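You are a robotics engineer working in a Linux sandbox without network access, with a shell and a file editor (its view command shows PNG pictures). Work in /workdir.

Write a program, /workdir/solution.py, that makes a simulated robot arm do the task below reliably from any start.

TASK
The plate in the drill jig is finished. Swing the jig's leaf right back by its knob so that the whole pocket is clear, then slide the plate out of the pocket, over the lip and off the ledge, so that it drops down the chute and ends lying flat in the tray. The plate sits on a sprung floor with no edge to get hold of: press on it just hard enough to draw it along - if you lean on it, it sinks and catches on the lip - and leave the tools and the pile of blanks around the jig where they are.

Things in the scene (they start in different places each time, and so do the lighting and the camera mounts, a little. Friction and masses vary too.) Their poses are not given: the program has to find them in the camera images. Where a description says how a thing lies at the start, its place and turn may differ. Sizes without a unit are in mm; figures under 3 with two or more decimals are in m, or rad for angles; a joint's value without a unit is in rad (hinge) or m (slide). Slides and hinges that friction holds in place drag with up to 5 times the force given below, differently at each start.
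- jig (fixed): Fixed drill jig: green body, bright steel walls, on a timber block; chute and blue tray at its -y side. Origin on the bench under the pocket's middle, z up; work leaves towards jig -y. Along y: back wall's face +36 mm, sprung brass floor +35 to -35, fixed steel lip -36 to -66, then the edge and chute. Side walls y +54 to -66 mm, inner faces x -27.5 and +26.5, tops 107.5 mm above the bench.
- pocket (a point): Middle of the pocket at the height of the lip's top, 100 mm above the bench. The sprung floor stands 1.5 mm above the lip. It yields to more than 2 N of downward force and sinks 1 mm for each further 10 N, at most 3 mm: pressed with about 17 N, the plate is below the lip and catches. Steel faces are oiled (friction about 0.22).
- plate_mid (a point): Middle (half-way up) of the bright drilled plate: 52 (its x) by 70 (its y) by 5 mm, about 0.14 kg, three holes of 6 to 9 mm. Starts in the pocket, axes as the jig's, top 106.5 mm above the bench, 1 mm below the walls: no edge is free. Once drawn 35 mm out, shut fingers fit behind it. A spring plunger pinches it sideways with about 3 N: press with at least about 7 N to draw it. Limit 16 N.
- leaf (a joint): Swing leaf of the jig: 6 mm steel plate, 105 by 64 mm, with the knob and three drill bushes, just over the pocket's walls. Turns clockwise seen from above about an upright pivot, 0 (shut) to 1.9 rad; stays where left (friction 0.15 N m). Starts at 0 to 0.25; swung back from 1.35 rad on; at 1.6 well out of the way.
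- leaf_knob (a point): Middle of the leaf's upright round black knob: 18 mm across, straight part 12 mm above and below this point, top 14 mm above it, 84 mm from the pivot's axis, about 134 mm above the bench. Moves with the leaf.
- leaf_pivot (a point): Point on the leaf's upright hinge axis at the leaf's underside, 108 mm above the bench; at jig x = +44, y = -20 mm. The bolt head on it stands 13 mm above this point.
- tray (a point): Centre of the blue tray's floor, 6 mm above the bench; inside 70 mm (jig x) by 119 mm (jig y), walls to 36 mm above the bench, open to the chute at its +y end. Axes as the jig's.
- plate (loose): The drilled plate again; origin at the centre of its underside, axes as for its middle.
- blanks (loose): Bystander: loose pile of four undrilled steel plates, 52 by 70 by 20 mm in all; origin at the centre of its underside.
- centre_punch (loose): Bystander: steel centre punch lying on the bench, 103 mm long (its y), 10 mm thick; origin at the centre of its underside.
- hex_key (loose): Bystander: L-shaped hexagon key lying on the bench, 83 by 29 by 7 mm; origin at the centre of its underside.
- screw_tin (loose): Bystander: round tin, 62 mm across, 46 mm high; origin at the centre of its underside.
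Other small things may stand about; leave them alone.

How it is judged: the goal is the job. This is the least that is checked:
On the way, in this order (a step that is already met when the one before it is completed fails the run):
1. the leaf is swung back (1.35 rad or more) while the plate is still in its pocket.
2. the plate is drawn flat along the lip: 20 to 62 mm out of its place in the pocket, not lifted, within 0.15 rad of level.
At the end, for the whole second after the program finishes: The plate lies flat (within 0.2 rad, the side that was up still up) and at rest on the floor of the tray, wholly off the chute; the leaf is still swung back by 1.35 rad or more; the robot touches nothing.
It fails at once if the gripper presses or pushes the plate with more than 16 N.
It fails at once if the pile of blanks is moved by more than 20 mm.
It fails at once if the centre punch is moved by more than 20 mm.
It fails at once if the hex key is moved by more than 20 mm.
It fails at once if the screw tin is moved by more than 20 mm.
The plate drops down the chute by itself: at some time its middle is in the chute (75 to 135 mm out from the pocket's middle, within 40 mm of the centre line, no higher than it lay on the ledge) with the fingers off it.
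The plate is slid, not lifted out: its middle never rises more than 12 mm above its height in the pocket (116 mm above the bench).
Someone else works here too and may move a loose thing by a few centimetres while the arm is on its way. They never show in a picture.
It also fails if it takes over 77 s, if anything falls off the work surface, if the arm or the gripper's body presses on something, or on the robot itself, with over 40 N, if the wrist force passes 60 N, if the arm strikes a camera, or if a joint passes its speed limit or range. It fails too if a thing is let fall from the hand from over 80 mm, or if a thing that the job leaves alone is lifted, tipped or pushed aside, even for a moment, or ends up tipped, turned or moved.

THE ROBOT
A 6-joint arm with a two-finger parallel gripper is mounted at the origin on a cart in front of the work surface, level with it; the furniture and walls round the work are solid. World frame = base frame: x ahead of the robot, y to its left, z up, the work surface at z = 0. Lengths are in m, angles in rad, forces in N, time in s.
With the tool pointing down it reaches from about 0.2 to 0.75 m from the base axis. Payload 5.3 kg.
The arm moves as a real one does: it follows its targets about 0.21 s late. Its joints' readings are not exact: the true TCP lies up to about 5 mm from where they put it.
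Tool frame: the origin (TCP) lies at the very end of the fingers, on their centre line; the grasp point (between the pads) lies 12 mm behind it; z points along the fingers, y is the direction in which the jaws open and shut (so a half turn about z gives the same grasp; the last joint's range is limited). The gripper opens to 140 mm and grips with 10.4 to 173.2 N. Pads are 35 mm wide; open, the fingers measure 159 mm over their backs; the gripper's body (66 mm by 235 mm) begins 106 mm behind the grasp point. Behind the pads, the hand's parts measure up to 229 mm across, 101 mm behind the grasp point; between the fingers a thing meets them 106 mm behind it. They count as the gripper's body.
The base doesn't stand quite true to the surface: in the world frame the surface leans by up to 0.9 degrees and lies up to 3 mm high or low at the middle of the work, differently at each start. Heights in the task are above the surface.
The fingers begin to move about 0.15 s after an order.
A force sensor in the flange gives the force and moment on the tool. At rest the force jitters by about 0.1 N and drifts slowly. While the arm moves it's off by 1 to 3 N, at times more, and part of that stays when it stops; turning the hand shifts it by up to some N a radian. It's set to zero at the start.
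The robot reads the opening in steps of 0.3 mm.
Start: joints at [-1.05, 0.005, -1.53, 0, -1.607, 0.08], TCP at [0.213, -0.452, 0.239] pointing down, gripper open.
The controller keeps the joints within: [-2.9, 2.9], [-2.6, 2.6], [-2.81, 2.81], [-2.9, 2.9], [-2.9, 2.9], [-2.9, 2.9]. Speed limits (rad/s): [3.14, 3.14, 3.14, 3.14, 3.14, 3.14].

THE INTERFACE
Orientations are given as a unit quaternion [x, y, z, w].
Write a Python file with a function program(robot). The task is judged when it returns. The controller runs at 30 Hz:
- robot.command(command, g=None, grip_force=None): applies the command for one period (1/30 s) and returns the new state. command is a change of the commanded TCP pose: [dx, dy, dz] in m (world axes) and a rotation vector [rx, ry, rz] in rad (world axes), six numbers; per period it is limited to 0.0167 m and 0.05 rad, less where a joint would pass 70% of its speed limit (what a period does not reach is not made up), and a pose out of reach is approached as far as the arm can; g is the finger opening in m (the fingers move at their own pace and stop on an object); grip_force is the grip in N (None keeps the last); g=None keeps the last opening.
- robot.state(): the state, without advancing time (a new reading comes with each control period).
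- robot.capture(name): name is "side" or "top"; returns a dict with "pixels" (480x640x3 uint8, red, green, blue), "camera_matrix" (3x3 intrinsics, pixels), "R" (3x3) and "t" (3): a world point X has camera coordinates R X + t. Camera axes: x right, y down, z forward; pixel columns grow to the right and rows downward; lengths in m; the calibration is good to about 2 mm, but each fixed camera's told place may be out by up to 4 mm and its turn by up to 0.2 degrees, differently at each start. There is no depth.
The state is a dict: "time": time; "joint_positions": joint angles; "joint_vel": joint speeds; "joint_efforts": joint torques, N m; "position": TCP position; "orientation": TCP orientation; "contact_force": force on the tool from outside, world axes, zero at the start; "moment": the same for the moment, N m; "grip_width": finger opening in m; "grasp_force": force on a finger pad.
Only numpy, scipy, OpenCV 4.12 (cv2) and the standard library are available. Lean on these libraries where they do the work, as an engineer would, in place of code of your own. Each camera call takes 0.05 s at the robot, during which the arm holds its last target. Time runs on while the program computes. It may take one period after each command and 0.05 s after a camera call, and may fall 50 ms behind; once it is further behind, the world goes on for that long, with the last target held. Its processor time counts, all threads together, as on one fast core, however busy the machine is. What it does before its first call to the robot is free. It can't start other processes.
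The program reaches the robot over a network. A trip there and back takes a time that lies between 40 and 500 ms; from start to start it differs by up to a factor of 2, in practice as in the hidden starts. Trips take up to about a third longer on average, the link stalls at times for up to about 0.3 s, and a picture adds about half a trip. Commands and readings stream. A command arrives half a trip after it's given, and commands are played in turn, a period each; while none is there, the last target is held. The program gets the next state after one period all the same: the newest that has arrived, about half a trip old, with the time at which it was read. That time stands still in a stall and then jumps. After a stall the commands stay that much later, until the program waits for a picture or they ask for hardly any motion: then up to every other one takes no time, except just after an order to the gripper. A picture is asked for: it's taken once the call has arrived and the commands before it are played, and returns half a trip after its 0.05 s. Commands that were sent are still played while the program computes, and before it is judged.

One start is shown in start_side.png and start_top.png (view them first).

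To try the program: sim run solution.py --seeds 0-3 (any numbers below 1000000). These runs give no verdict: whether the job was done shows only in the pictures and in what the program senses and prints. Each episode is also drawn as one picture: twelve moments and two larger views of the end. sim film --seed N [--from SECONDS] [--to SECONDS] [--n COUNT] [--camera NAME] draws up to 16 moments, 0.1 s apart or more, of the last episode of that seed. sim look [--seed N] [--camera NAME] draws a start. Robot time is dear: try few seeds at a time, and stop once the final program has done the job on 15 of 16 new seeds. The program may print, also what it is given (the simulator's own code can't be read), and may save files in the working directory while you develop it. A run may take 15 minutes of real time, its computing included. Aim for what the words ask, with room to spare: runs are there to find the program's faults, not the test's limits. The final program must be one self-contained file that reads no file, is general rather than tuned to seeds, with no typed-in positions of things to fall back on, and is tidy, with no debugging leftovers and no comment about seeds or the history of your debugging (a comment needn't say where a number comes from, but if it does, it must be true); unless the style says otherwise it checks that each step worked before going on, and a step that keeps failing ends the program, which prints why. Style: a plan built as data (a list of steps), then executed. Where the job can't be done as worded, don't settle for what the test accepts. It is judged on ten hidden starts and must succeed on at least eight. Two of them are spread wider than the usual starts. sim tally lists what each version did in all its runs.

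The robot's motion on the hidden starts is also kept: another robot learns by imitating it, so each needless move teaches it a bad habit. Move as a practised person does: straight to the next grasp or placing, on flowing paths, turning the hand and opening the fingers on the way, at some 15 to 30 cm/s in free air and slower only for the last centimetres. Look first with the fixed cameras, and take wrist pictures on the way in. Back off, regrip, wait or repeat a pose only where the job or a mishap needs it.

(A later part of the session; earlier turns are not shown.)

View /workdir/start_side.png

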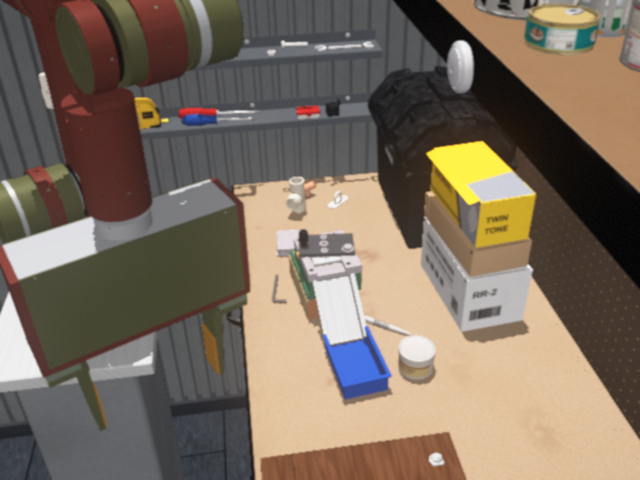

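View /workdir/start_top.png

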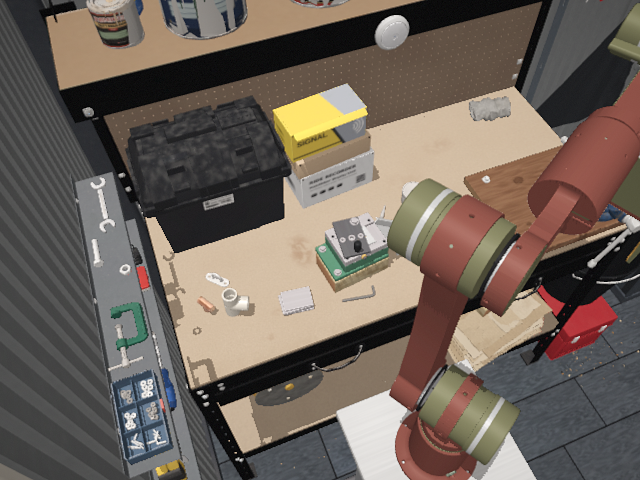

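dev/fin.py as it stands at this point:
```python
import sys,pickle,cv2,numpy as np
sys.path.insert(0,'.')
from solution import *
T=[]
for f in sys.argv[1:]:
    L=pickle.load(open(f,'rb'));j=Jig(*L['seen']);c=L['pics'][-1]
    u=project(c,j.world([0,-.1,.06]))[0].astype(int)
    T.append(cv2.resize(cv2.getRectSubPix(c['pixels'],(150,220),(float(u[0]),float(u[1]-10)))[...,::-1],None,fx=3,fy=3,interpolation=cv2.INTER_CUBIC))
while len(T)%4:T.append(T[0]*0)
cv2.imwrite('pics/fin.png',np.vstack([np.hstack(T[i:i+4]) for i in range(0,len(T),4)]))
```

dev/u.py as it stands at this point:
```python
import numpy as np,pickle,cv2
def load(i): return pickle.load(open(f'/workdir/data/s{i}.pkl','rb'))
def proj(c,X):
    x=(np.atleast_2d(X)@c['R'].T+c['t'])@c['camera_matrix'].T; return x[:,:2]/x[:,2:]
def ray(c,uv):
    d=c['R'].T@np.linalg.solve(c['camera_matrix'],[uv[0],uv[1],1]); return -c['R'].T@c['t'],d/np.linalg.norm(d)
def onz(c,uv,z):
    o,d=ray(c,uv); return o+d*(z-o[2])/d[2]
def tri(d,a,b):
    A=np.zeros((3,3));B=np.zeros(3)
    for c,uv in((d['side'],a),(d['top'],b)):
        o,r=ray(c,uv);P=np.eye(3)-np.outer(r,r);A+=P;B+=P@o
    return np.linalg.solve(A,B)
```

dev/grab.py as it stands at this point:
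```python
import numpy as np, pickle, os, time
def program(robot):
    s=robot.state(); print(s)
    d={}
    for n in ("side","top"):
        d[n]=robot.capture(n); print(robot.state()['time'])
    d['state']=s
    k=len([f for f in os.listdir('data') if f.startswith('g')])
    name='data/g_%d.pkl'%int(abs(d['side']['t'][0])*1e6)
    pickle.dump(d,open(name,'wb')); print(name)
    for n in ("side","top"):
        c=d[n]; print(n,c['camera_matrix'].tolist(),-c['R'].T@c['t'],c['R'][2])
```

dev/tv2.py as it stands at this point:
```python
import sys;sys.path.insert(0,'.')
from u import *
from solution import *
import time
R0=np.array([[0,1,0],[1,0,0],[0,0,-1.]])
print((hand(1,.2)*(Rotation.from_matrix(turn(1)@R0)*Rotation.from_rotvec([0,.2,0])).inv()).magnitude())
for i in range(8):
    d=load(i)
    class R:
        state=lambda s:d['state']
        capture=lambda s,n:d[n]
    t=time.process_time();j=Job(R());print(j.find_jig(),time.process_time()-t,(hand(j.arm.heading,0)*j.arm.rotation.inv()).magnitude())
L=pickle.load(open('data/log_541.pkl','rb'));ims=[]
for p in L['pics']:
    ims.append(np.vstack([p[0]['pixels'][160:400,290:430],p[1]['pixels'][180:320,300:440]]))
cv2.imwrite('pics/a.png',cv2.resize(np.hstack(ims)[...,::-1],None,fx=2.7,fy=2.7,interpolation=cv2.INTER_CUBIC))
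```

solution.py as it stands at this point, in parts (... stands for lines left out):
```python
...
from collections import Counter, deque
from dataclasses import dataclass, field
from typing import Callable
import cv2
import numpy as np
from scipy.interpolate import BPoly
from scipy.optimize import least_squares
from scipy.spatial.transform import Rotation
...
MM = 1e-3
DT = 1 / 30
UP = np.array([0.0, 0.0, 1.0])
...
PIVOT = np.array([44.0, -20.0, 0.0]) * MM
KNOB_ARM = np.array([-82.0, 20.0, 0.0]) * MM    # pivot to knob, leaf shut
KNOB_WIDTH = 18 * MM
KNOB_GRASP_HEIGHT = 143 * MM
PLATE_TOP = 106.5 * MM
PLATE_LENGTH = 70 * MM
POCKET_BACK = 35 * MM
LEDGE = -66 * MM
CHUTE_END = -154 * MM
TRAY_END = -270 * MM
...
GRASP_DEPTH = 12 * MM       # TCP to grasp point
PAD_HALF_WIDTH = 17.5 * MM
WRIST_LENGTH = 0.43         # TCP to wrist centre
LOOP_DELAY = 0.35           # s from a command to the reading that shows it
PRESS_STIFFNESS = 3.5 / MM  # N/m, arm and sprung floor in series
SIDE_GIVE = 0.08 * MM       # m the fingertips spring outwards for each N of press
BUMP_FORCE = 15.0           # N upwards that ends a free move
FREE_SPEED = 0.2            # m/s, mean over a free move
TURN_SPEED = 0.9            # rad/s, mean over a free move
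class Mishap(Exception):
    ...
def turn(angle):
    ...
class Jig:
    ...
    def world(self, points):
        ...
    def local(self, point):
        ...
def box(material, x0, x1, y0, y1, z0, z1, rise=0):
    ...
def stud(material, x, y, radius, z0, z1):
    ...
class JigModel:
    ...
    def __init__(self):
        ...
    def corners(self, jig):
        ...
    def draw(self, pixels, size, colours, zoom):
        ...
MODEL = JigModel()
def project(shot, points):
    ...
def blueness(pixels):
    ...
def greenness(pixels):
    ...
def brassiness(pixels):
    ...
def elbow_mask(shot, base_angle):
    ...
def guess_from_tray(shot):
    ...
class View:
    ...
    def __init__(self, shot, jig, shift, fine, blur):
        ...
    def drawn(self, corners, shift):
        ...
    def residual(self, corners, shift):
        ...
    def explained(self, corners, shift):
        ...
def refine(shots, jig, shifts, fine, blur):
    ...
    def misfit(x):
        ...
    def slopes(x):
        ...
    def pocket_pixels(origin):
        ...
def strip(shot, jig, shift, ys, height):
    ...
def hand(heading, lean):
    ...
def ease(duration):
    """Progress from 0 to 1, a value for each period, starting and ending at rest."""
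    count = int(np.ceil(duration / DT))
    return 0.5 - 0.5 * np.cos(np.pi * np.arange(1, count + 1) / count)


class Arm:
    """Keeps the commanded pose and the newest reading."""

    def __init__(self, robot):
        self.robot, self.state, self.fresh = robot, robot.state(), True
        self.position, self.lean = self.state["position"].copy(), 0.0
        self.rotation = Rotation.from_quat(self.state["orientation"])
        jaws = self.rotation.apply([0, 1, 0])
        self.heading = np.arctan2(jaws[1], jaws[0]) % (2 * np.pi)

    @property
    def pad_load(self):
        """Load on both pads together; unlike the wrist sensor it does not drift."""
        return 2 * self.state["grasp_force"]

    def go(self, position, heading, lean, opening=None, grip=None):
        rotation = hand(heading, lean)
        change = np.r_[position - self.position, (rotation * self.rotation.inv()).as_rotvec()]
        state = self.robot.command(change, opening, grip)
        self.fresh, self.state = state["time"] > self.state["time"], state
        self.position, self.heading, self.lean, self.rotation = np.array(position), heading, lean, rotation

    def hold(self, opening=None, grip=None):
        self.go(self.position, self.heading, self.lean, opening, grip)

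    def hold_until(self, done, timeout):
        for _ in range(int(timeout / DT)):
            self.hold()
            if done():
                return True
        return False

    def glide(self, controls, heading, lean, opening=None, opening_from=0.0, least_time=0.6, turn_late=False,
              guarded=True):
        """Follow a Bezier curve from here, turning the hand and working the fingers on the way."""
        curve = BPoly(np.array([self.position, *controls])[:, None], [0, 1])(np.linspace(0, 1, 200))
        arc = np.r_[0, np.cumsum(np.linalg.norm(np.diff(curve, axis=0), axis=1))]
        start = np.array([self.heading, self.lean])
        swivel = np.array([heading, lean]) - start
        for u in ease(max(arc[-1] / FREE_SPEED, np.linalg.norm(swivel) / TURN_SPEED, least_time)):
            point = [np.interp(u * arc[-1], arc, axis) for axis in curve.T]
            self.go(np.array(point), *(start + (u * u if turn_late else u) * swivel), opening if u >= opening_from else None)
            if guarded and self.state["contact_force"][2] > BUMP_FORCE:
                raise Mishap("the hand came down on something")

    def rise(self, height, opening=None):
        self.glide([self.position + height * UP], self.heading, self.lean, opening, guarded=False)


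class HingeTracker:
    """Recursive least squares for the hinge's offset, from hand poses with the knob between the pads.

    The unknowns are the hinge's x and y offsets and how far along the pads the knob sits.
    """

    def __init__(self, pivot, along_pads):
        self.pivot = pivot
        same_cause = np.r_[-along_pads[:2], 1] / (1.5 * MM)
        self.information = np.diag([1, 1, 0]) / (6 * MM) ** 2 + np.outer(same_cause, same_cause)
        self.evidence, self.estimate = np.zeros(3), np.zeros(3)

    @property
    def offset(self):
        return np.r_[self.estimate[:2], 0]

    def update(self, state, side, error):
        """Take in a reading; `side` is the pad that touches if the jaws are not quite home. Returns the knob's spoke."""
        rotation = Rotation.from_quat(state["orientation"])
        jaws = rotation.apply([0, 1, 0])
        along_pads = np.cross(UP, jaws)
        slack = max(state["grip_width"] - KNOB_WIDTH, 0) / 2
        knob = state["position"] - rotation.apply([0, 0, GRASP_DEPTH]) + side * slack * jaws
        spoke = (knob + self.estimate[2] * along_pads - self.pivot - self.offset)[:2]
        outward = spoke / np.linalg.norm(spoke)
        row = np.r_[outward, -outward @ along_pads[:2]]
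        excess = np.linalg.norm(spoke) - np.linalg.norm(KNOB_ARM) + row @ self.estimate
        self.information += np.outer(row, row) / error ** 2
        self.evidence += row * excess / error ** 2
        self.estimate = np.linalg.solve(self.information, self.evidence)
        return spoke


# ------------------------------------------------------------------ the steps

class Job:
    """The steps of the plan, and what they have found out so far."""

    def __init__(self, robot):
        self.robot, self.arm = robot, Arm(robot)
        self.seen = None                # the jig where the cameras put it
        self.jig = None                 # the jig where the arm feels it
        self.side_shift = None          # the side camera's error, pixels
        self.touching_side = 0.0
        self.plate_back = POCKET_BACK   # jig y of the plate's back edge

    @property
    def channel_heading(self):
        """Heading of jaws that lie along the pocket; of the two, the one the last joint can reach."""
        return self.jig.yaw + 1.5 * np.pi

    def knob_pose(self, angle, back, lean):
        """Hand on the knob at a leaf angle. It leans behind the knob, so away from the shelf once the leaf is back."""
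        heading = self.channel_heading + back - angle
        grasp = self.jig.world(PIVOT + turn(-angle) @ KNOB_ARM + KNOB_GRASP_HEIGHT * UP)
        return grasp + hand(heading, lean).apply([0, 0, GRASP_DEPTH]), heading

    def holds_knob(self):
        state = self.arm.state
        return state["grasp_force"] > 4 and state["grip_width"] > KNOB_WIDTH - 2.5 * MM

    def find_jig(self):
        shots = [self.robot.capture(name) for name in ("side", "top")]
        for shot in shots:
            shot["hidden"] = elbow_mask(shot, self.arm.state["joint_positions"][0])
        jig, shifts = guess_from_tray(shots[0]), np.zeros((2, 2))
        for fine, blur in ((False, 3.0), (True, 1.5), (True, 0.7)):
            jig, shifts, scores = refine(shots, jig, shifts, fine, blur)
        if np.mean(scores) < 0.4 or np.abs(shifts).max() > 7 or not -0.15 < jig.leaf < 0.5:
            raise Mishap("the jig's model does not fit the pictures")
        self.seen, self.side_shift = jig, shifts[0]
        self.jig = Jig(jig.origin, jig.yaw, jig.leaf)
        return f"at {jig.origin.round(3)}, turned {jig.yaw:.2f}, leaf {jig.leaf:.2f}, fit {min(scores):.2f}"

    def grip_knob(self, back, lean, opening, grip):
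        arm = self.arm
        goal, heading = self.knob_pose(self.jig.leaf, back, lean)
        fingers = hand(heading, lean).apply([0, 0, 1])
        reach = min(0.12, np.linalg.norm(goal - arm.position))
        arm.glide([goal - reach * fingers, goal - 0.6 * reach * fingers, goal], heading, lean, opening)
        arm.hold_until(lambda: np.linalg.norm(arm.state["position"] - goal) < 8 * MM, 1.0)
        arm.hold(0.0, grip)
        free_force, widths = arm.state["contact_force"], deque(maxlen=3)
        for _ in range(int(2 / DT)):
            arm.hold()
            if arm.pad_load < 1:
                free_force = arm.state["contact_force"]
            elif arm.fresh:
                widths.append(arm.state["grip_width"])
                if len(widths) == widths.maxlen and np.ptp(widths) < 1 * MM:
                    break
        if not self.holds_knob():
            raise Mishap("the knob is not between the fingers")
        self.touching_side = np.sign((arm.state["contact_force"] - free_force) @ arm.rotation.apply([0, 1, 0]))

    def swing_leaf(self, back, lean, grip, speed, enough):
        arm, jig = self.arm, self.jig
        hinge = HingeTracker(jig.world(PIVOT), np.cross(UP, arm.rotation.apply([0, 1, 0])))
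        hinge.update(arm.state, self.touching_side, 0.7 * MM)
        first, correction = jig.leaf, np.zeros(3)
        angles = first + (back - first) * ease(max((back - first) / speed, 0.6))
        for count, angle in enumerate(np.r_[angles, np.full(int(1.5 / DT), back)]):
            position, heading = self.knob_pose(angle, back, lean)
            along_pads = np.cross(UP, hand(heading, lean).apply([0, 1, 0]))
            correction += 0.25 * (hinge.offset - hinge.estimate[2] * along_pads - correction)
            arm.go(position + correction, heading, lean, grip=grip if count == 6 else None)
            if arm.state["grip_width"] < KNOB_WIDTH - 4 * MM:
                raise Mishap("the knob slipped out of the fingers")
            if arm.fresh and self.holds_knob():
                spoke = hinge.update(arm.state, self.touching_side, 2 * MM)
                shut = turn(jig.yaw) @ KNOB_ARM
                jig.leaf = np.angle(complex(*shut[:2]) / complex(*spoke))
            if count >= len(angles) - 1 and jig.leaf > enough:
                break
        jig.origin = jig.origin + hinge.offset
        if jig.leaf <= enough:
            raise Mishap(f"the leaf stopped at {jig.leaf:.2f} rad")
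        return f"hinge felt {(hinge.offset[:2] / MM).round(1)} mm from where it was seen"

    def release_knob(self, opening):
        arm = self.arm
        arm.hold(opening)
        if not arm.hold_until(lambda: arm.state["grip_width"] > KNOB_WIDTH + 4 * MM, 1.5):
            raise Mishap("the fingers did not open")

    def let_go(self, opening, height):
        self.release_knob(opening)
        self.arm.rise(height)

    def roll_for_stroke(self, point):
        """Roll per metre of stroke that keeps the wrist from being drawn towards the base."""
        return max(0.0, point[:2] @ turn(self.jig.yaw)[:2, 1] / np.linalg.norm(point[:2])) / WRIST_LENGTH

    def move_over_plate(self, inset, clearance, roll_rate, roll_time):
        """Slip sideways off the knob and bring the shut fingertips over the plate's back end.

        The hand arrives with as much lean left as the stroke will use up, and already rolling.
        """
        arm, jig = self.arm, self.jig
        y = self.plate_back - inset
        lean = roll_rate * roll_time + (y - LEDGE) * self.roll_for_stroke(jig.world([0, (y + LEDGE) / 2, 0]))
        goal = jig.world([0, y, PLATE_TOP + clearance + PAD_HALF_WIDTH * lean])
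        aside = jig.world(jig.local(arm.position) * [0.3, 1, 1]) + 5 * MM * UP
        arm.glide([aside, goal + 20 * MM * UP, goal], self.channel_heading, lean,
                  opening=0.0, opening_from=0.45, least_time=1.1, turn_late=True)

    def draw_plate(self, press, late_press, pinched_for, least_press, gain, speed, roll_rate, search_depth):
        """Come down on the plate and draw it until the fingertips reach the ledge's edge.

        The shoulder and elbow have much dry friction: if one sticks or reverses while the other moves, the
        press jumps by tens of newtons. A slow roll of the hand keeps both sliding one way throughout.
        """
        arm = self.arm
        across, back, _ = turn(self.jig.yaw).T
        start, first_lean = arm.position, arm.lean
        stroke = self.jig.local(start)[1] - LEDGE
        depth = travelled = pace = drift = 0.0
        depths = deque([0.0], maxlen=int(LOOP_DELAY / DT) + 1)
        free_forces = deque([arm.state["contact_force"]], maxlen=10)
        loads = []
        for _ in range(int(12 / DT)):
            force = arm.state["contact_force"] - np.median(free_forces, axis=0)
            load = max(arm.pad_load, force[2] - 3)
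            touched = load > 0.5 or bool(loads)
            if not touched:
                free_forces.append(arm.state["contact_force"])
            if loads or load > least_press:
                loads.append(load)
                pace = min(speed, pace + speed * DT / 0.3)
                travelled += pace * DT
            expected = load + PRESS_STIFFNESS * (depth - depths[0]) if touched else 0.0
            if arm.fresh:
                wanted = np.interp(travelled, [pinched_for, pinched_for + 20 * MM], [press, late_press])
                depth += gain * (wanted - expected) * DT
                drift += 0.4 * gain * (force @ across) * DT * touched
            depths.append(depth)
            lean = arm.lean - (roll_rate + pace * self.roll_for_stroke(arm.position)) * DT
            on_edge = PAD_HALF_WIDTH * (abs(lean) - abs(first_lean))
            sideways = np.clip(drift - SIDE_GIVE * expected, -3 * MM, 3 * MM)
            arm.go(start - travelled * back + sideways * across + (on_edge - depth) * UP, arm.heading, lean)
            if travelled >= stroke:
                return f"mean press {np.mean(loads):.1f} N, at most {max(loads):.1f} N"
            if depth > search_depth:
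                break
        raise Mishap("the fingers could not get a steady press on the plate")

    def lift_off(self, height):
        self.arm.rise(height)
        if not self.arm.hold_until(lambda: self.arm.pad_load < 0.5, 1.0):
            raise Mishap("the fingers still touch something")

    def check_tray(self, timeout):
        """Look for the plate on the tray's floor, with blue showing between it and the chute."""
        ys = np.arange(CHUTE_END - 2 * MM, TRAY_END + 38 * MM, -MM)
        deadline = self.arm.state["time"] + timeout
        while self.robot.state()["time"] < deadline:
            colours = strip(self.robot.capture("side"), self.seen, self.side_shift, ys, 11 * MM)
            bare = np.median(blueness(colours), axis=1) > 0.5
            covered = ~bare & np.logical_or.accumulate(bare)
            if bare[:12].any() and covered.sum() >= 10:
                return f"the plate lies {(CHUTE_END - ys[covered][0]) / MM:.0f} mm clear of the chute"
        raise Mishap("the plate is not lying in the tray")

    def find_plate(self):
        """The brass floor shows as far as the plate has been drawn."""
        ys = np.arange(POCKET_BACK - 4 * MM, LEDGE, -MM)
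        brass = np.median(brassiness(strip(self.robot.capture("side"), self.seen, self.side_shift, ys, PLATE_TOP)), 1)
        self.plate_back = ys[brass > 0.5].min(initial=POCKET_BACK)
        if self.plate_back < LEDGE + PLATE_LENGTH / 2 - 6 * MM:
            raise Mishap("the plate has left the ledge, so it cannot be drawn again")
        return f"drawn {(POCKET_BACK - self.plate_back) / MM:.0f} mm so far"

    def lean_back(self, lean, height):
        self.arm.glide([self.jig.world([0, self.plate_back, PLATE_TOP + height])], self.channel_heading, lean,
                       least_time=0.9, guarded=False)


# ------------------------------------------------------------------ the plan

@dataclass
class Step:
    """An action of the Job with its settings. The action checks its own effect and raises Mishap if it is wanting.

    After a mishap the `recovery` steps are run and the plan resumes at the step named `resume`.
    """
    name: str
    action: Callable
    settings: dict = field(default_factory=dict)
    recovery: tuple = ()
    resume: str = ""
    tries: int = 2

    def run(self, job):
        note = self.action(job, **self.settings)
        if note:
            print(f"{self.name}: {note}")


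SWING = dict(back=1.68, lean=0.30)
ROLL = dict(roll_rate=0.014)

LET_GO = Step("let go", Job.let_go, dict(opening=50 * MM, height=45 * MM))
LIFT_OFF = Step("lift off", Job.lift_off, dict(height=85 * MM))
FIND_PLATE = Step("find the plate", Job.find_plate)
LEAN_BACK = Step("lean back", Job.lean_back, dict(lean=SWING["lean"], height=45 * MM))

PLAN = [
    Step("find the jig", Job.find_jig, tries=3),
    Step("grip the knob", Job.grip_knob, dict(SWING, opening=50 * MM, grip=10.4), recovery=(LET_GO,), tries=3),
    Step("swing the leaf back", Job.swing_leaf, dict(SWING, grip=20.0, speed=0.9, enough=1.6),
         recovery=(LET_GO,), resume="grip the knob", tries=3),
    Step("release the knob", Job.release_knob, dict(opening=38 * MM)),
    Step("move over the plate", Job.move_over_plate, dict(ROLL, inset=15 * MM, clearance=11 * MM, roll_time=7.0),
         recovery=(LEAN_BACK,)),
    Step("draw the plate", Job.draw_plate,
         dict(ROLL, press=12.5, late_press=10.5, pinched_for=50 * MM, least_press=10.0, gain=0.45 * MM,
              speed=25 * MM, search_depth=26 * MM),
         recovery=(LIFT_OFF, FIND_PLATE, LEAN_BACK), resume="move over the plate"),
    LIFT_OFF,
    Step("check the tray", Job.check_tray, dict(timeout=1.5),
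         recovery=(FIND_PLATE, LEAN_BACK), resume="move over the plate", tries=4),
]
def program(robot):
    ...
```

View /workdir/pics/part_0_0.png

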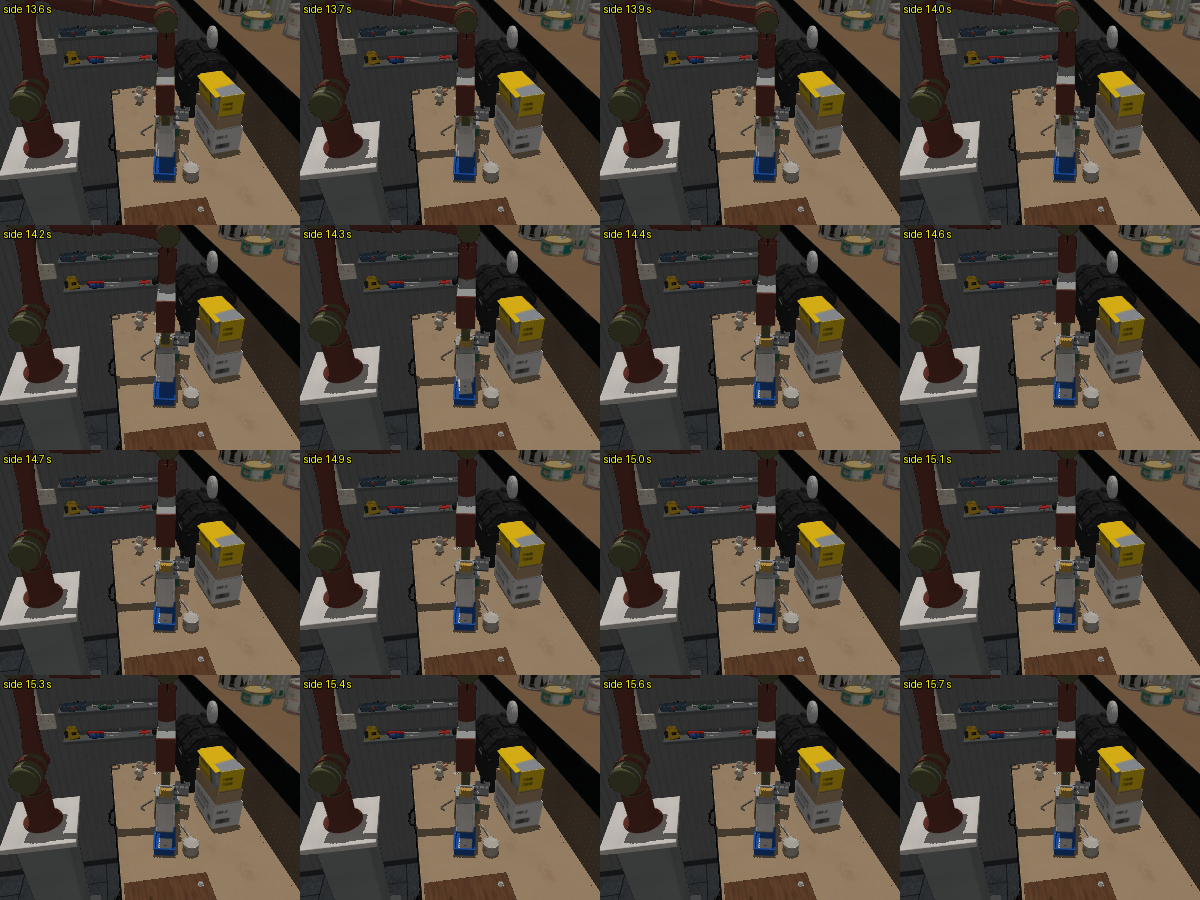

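```bash
cd /workdir; cp data/log_541_176.pkl data/keep0.pkl; python3 - <<'E'
s=open('solution.py').read()
def rep(a,b):
    global s
    assert s.count(a)==1,a
    s=s.replace(a,b)
rep('''        self.robot, self.state, self.fresh = robot, robot.state(), True
''','''        self.robot, self.state = robot, robot.state()
        self.stalled = 0.0      # how long the link has been standing still
        self.backlog = 0.0      # how much later than usual commands may be played since a stall
''')
rep('''        self.fresh, self.state = state["time"] > self.state["time"], state
''','''        self.stalled = 0.0 if state["time"] > self.state["time"] else self.stalled + DT
        self.state, self.backlog = state, max(self.backlog, self.stalled)
''')
rep('''    @property
    def pad_load''','''    @property
    def fresh(self):
        return self.stalled == 0

    @property
    def pad_load''')
rep("depths = deque([0.0], maxlen=int(LOOP_DELAY / DT) + 1)","depths = [0.0]")
rep('''            expected = load + PRESS_STIFFNESS * (depth - depths[0]) if touched else 0.0
''','''            not_yet_felt = depth - depths[-round((LOOP_DELAY + arm.backlog) / DT):][0]
            expected = load + PRESS_STIFFNESS * not_yet_felt if touched else 0.0
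''')
rep("depth += gain * (wanted - expected) * DT","depth += min(gain * (wanted - expected), sink_speed) * DT")
rep("drift += 0.4 * gain","drift += 0.3 * gain")
rep("def draw_plate(self, press, late_press, pinched_for, least_press, gain, speed, roll_rate, search_depth):",
"def draw_plate(self, press, late_press, pinched_for, least_press, gain, sink_speed, speed, roll_rate,\n                   search_depth, end):")
rep("stroke = self.jig.local(start)[1] - LEDGE","stroke = self.jig.local(start)[1] - end")
rep("""late_press=10.5, pinched_for=50 * MM, least_press=10.0, gain=0.45 * MM,
              speed=25 * MM, search_depth=26 * MM)""","""late_press=9.0, pinched_for=45 * MM, least_press=10.0, gain=0.75 * MM,
              sink_speed=5.5 * MM, speed=25 * MM, search_depth=26 * MM, end=LEDGE + 5 * MM)""")
open('solution.py','w').write(s)
E
cat solution.py dev/wrap.py > dev/logged.py; sim run dev/logged.py --seeds 0,2,3 || sim run dev/logged.py --seeds 2-3; python3 dev/fin.py data/keep0.pkl $(ls -tr data/log_*_*.pkl | tail -3)
```

View /workdir/pics/fin.png

```text
seed 0: ran (15.26 s, 0.3 s of it while the program computed)
  peaks (forces smoothed over 0.04 s; joint_speed as a share of its limit): {'wrist_N': 21.81, 'joint_speed': 0.59}
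  printed:
    find the jig: at [ 0.541 -0.024  0.001], turned -0.22, leaf 0.22, fit 0.78
    swing the leaf back: hinge felt [4.7 1.2] mm from where it was seen
    draw the plate: mean press 11.0 N, at most 11.9 N
    check the tray: the plate lies 6 mm clear of the chute
    done
    data/log_541_176.pkl
seed 2: ran (15.64 s, 0.28 s of it while the program computed)
  peaks (forces smoothed over 0.04 s; joint_speed as a share of its limit): {'wrist_N': 16.73, 'joint_speed': 0.58}
  printed:
    find the jig: at [ 0.514 -0.078  0.   ], turned -0.18, leaf 0.15, fit 0.65
    swing the leaf back: hinge felt [ 3.1 -1.5] mm from where it was seen
    draw the plate: mean press 10.9 N, at most 11.7 N
    check the tray: the plate lies 17 mm clear of the chute
    done
    data/log_513_122.pkl
seed 3: ran (16.47 s, 0.36 s of it while the program computed)
  peaks (forces smoothed over 0.04 s; joint_speed as a share of its limit): {'wrist_N': 21.37, 'joint_speed': 0.6}
  printed:
    find the jig: at [ 0.496  0.047 -0.001], turned 0.04, leaf 0.03, fit 0.82
    swing the leaf back: hinge felt [1.5 4.8] mm from where it was seen
    draw the plate: mean press 11.4 N, at most 12.2 N
    check the tray: the plate lies 19 mm clear of the chute
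    done
    data/log_495_246.pkl
seed 0 drawn, picture: /workdir/pics/film_16_0.png
seed 2 drawn, picture: /workdir/pics/film_16_2.png
seed 3 drawn, picture: /workdir/pics/film_16_3.png
3 run
```

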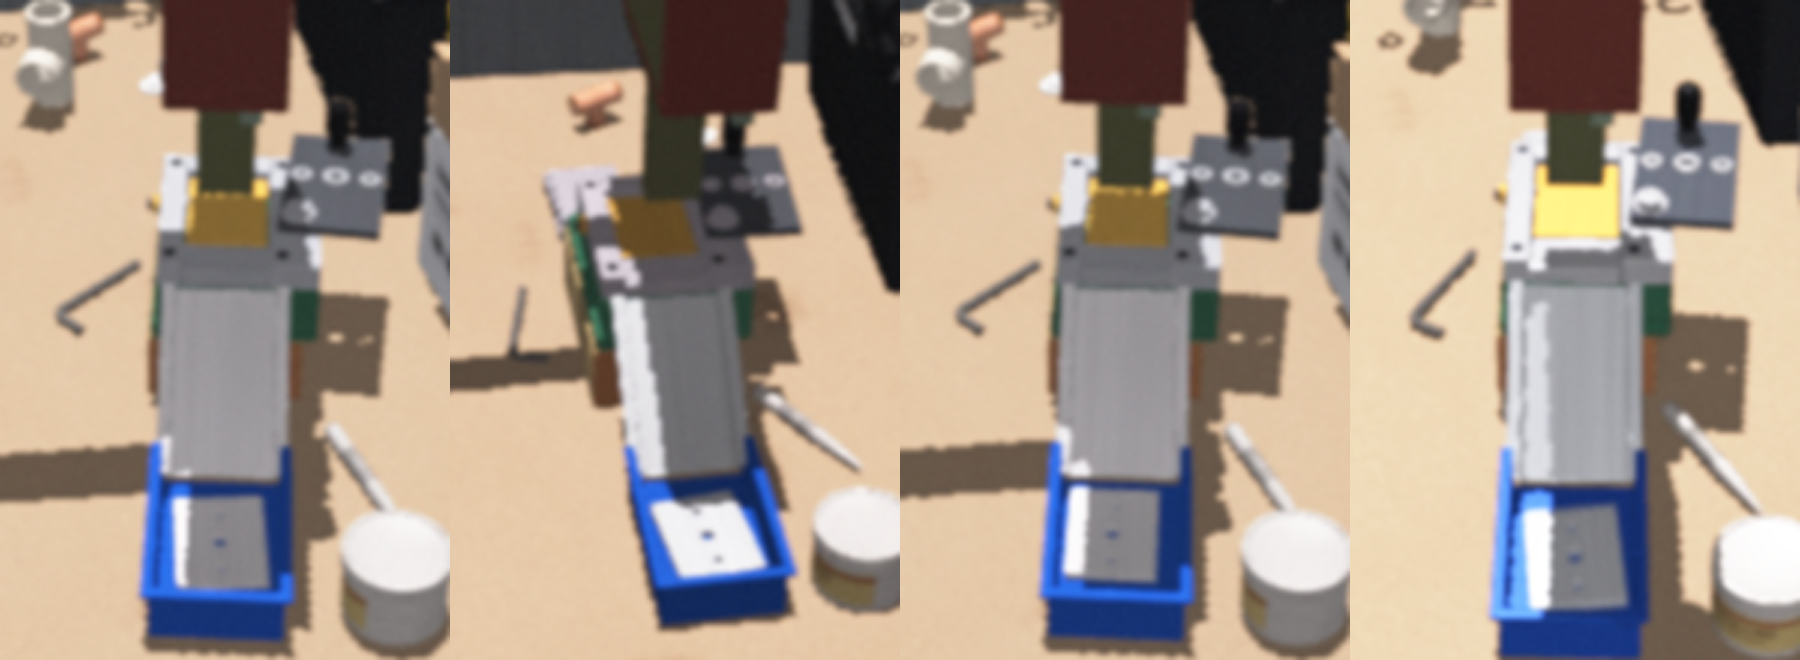

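```bash
cd /workdir; cat > dev/ends.py <<'E'
import sys,cv2,numpy as np
T=[]
for f in sys.argv[1:]:
    im=cv2.imread(f)[675+170:675+430,600+250:600+420];im=cv2.resize(im,None,fx=2.6,fy=2.6,interpolation=cv2.INTER_CUBIC)
    im=(255*(im/255)**.75).astype(np.uint8);cv2.putText(im,f[5:],(5,20),0,.6,(0,255,255),2);T.append(im)
while len(T)%4:T.append(T[0]*0)
cv2.imwrite('pics/ends.png',np.vstack([np.hstack(T[i:i+4]) for i in range(0,len(T),4)]))
E
python3 dev/ends.py pics/film_13_0.png pics/film_16_{0,2,3}.png
```

View /workdir/pics/ends.png

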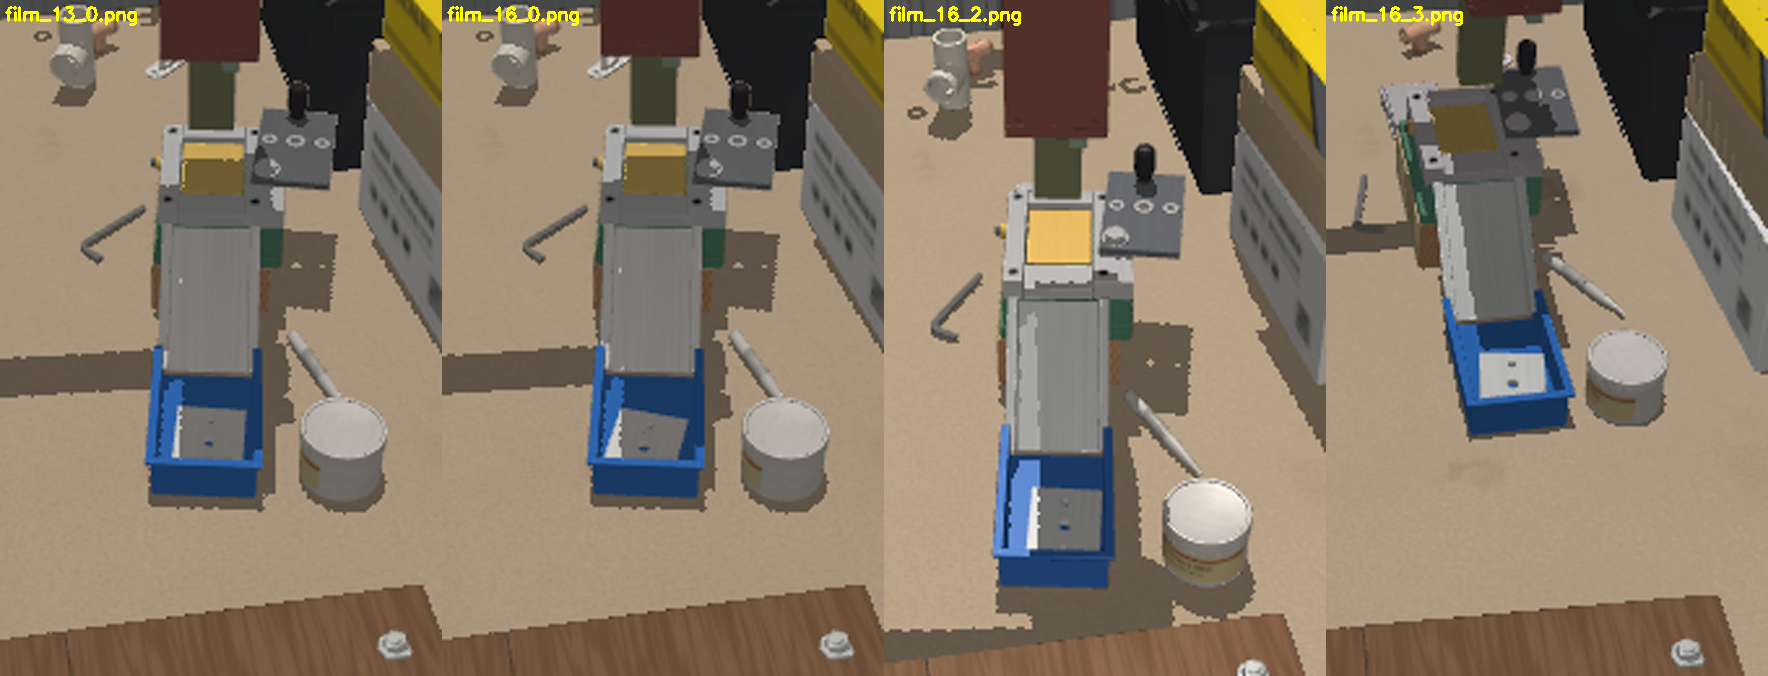

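```bash
cd /workdir; python3 - <<'E'
s=open('solution.py').read()
def rep(a,b):
    global s
    assert s.count(a)==1,a
    s=s.replace(a,b)
a=s.index("    def check_tray");b=s.index("    def find_plate")
s=s[:a]+'''    def plate_gap(self):
        """Width of the blue that shows between the chute and a plate in the tray; None if there is no such gap."""
        ys = np.arange(CHUTE_END - 2 * MM, TRAY_END + 38 * MM, -MM)
        colours = strip(self.robot.capture("side"), self.seen, self.side_shift, ys, 11 * MM)
        bare = np.median(blueness(colours), axis=1) > 0.5
        covered = ~bare & np.logical_or.accumulate(bare)
        return CHUTE_END - ys[covered][0] if bare[:12].any() and covered.sum() >= 10 else None

    def check_tray(self, still_for, timeout):
        """Watch until the plate lies still in the tray, clear of the chute."""
        began = since = self.robot.state()["time"]
        resting = None
        while True:
            gap, now = self.plate_gap(), self.robot.state()["time"]
            if gap is None or resting is None or abs(gap - resting) > 2.5 * MM:
                resting, since = gap, now
            elif now - since >= still_for:
                return f"the plate lies {gap / MM:.0f} mm clear of the chute"
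            if now - began > (timeout if gap is None else 2 * timeout):
                raise Mishap("the plate is not lying in the tray")

'''+s[b:]
rep("dict(timeout=1.5)","dict(still_for=0.3, timeout=1.2)")
rep("until the fingertips reach the ledge's edge.","until the fingertips reach jig y = `end`.")
open('solution.py','w').write(s)
E
cat > dev/grab.py <<'E'
import pickle
def program(robot):
    d={'state':robot.state()}
    for n in ("side","top"): d[n]=robot.capture(n)
    pickle.dump(d,open('data/g_%d.pkl'%int(abs(d['side']['t'][0])*1e6),'wb'))
E
sim run dev/grab.py --seeds 20-43 | tail -1
cat > dev/tv3.py <<'E'
import sys;sys.path.insert(0,'.')
from u import *
import solution as S,glob
from solution import *
em=S.elbow_mask;T=[]
for f in sorted(glob.glob('data/g_*')):
    d=pickle.load(open(f,'rb'))
    class R:
        state=lambda s:d['state']
        capture=lambda s,n:dict(d[n])
    S.elbow_mask=em;j=Job(R())
    try:msg=j.find_jig()
    except Mishap as m:print(f,m);continue
    top=d['top'];u=project(top,j.seen.world([0,.035,.1]))[0]
    def more(shot,q):
        m=em(shot,q)
        if shot['R'] is top['R']: m[:,int(u[0]):]=True
        return m
    S.elbow_mask=more;k=Job(R())
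    try:k.find_jig();ex=((k.seen.origin-j.seen.origin)*1e3).round(1),round(k.seen.yaw-j.seen.yaw,3),round(k.seen.leaf-j.seen.leaf,3)
    except Mishap as m:ex=m,
    print(msg,j.side_shift.round(1),'| occluded:',*ex)
    col=[]
    for c in(d['side'],top):
        P=np.array([PIVOT+[0,0,.121],PIVOT+turn(-j.seen.leaf)@KNOB_ARM+[0,0,.134],[-.035,-.054,.1075],[.035,-.054,.1075]])
        uv=project(c,j.seen.world(P));m=project(c,j.seen.world([0,0,.1]))[0].round()
        im=cv2.resize(cv2.getRectSubPix(c['pixels'],(75,65),tuple(m))[...,::-1],None,fx=3,fy=3,interpolation=cv2.INTER_CUBIC)
        for p in uv:cv2.circle(im,tuple(((p-m+[37.5,32.5])*3).astype(int)),2,(0,0,255),-1)
        col.append(im)
    T.append(np.vstack(col))
while len(T)%8:T.append(T[0]*0)
cv2.imwrite('pics/a.png',np.vstack([np.hstack(T[i:i+8]) for i in range(0,len(T),8)]))
E
OMP_NUM_THREADS=1 python3 dev/tv3.py
```

View /workdir/pics/a.png

```text
24 run
at [ 0.516 -0.043 -0.   ], turned -0.19, leaf 0.17, fit 0.74 [-1.4  1.2] | occluded: [-0.7  1.  -0.4] -0.001 -0.005
at [ 0.511 -0.07   0.   ], turned 0.07, leaf 0.14, fit 0.83 [-0.  -0.3] | occluded: [-0.2 -0.2  0. ] -0.0 -0.009
at [ 0.495 -0.052 -0.   ], turned -0.01, leaf 0.07, fit 0.70 [-1.6  1.5] | occluded: [0.3 0.3 0. ] 0.0 0.008
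at [0.527 0.049 0.001], turned -0.17, leaf 0.09, fit 0.66 [-0.6 -1. ] | occluded: [ 0.4  0.8 -0.1] -0.0 -0.022
at [ 0.525 -0.046  0.   ], turned -0.06, leaf 0.08, fit 0.58 [ 0.8 -0.9] | occluded: [-0.   0.2  0. ] -0.001 -0.017
at [ 0.503 -0.092  0.   ], turned 0.06, leaf 0.11, fit 0.79 [ 0.3 -0.5] | occluded: [-0.2 -0.3  0.1] -0.0 -0.012
at [ 0.47  -0.056  0.   ], turned 0.14, leaf 0.15, fit 0.80 [ 0.2 -0.5] | occluded: [-0.1 -0.4  0.1] -0.001 -0.018
at [ 0.474  0.025 -0.002], turned 0.10, leaf 0.05, fit 0.84 [0.6 1.2] | occluded: [ 0.1 -0.2  0.1] -0.0 -0.028
at [ 0.513  0.127 -0.   ], turned -0.20, leaf 0.18, fit 0.82 [-0.6  0.6] | occluded: [ 0.2  0.5 -0.2] -0.004 -0.012
at [ 0.498 -0.103  0.001], turned 0.08, leaf 0.11, fit 0.51 [ 0.6 -1.1] | occluded: [ 0.7 -1.   0.6] -0.001 0.0
at [ 0.471 -0.053 -0.003], turned 0.00, leaf 0.20, fit 0.75 [0.5 2.8] | occluded: [ 0.3 -0.4  0.2] -0.001 -0.004
at [ 0.496  0.028 -0.   ], turned -0.11, leaf 0.13, fit 0.83 [-0.4  0.7] | occluded: [-0.1  0.6 -0.2] -0.002 0.006
at [ 0.517 -0.086 -0.   ], turned 0.05, leaf 0.14, fit 0.83 [ 1.  -0.6] | occluded: [-0.2 -0.5  0.1] -0.001 -0.013
at [ 0.477 -0.057 -0.001], turned 0.15, leaf 0.10, fit 0.90 [0.2 0.5] | occluded: [-0.2 -0.  -0. ] -0.0 -0.005
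at [ 0.458 -0.091 -0.   ], turned -0.08, leaf 0.16, fit 0.80 [-0.2  0.4] | occluded: [ 0. -0.  0.] -0.0 -0.002
at [ 0.513 -0.007  0.   ], turned -0.08, leaf 0.11, fit 0.87 [-0.3  0.2] | occluded: [-0.   0.2 -0.1] 0.0 -0.001
at [0.464 0.044 0.   ], turned -0.08, leaf 0.22, fit 0.80 [-0.4 -0.3] | occluded: [-0.1  0.3 -0.1] -0.0 -0.0
at [ 0.544 -0.094  0.   ], turned -0.05, leaf 0.04, fit 0.79 [ 0.5 -0.8] | occluded: [-0.1 -0.  -0. ] -0.001 -0.005
at [ 0.466 -0.082 -0.001], turned 0.19, leaf 0.20, fit 0.79 [-0.1  0.7] | occluded: [-0.1 -0.2  0. ] 0.0 -0.004
at [ 0.483  0.032 -0.   ], turned -0.10, leaf 0.06, fit 0.84 [ 0.5 -0. ] | occluded: [ 0.1  0.2 -0.1] -0.004 -0.021
at [ 0.485 -0.105 -0.   ], turned 0.06, leaf 0.20, fit 0.80 [ 1.  -0.4] | occluded: [-0.1 -0.   0. ] -0.002 -0.009
at [ 0.451 -0.096 -0.   ], turned 0.02, leaf 0.11, fit 0.61 [-0.   0.3] | occluded: [ 0.1 -0.5  0.1] -0.003 -0.039
at [ 0.533 -0.062  0.001], turned -0.20, leaf 0.16, fit 0.80 [ 1.8 -2.3] | occluded: [-0.1  0.1 -0.1] -0.001 -0.007
at [ 0.475  0.016 -0.001], turned 0.09, leaf 0.04, fit 0.80 [-0.3  0.7] | occluded: [ 0.1 -0.1 -0. ] -0.004 -0.033
```

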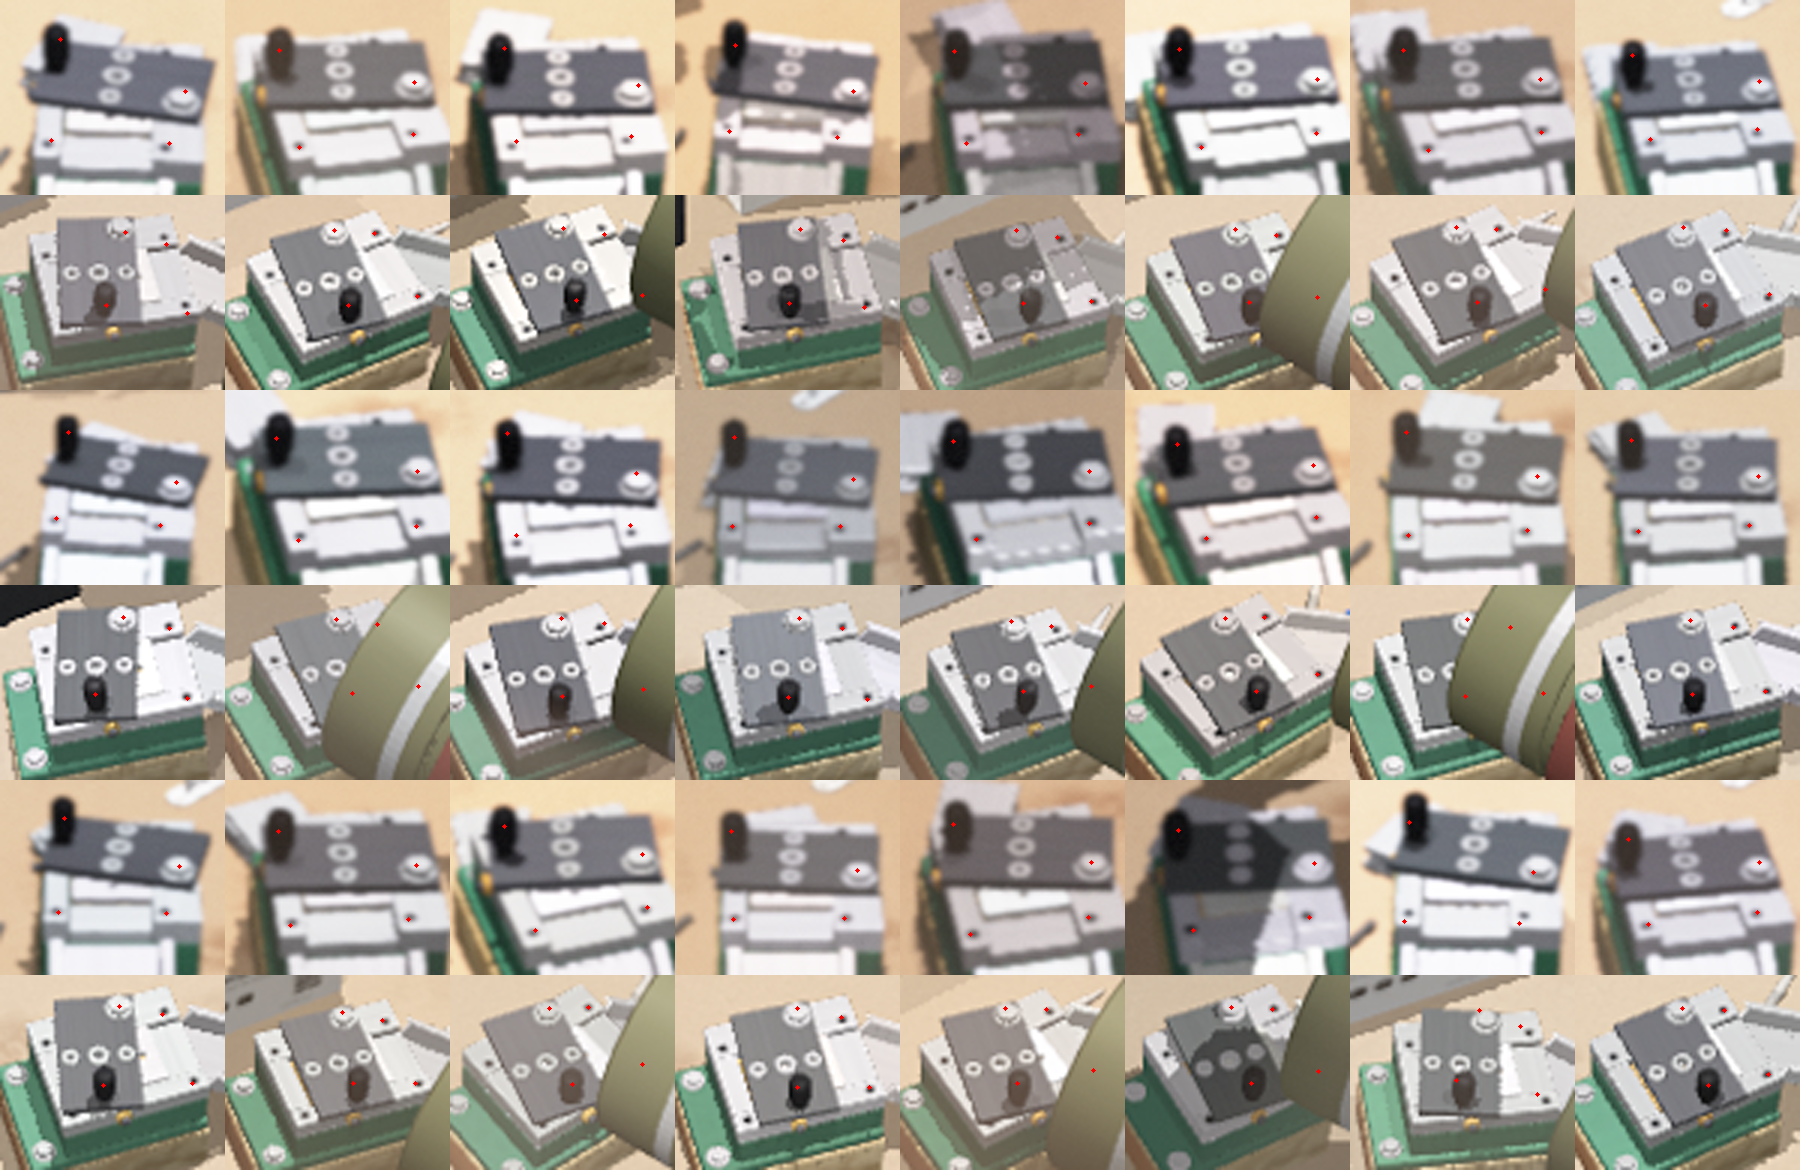

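```bash
cd /workdir; sed -i 's/np.mean(scores) < 0.4/max(scores) < 0.4/' solution.py; ls data/g_* | cat -n > /tmp/a; ls -tr data/g_* | awk '{print NR+19, $1}' | while read s f; do echo -n "$s:$(grep $f /tmp/a | awk '{print $1}') "; done
```

```text
20:22 21:1 22:4 23:2 24:11 25:17 26:5 27:8 28:9 29:20 30:13 31:3 32:16 33:19 34:21 35:12 36:24 37:18 38:6 39:15 40:7 41:10 42:23 43:14
```

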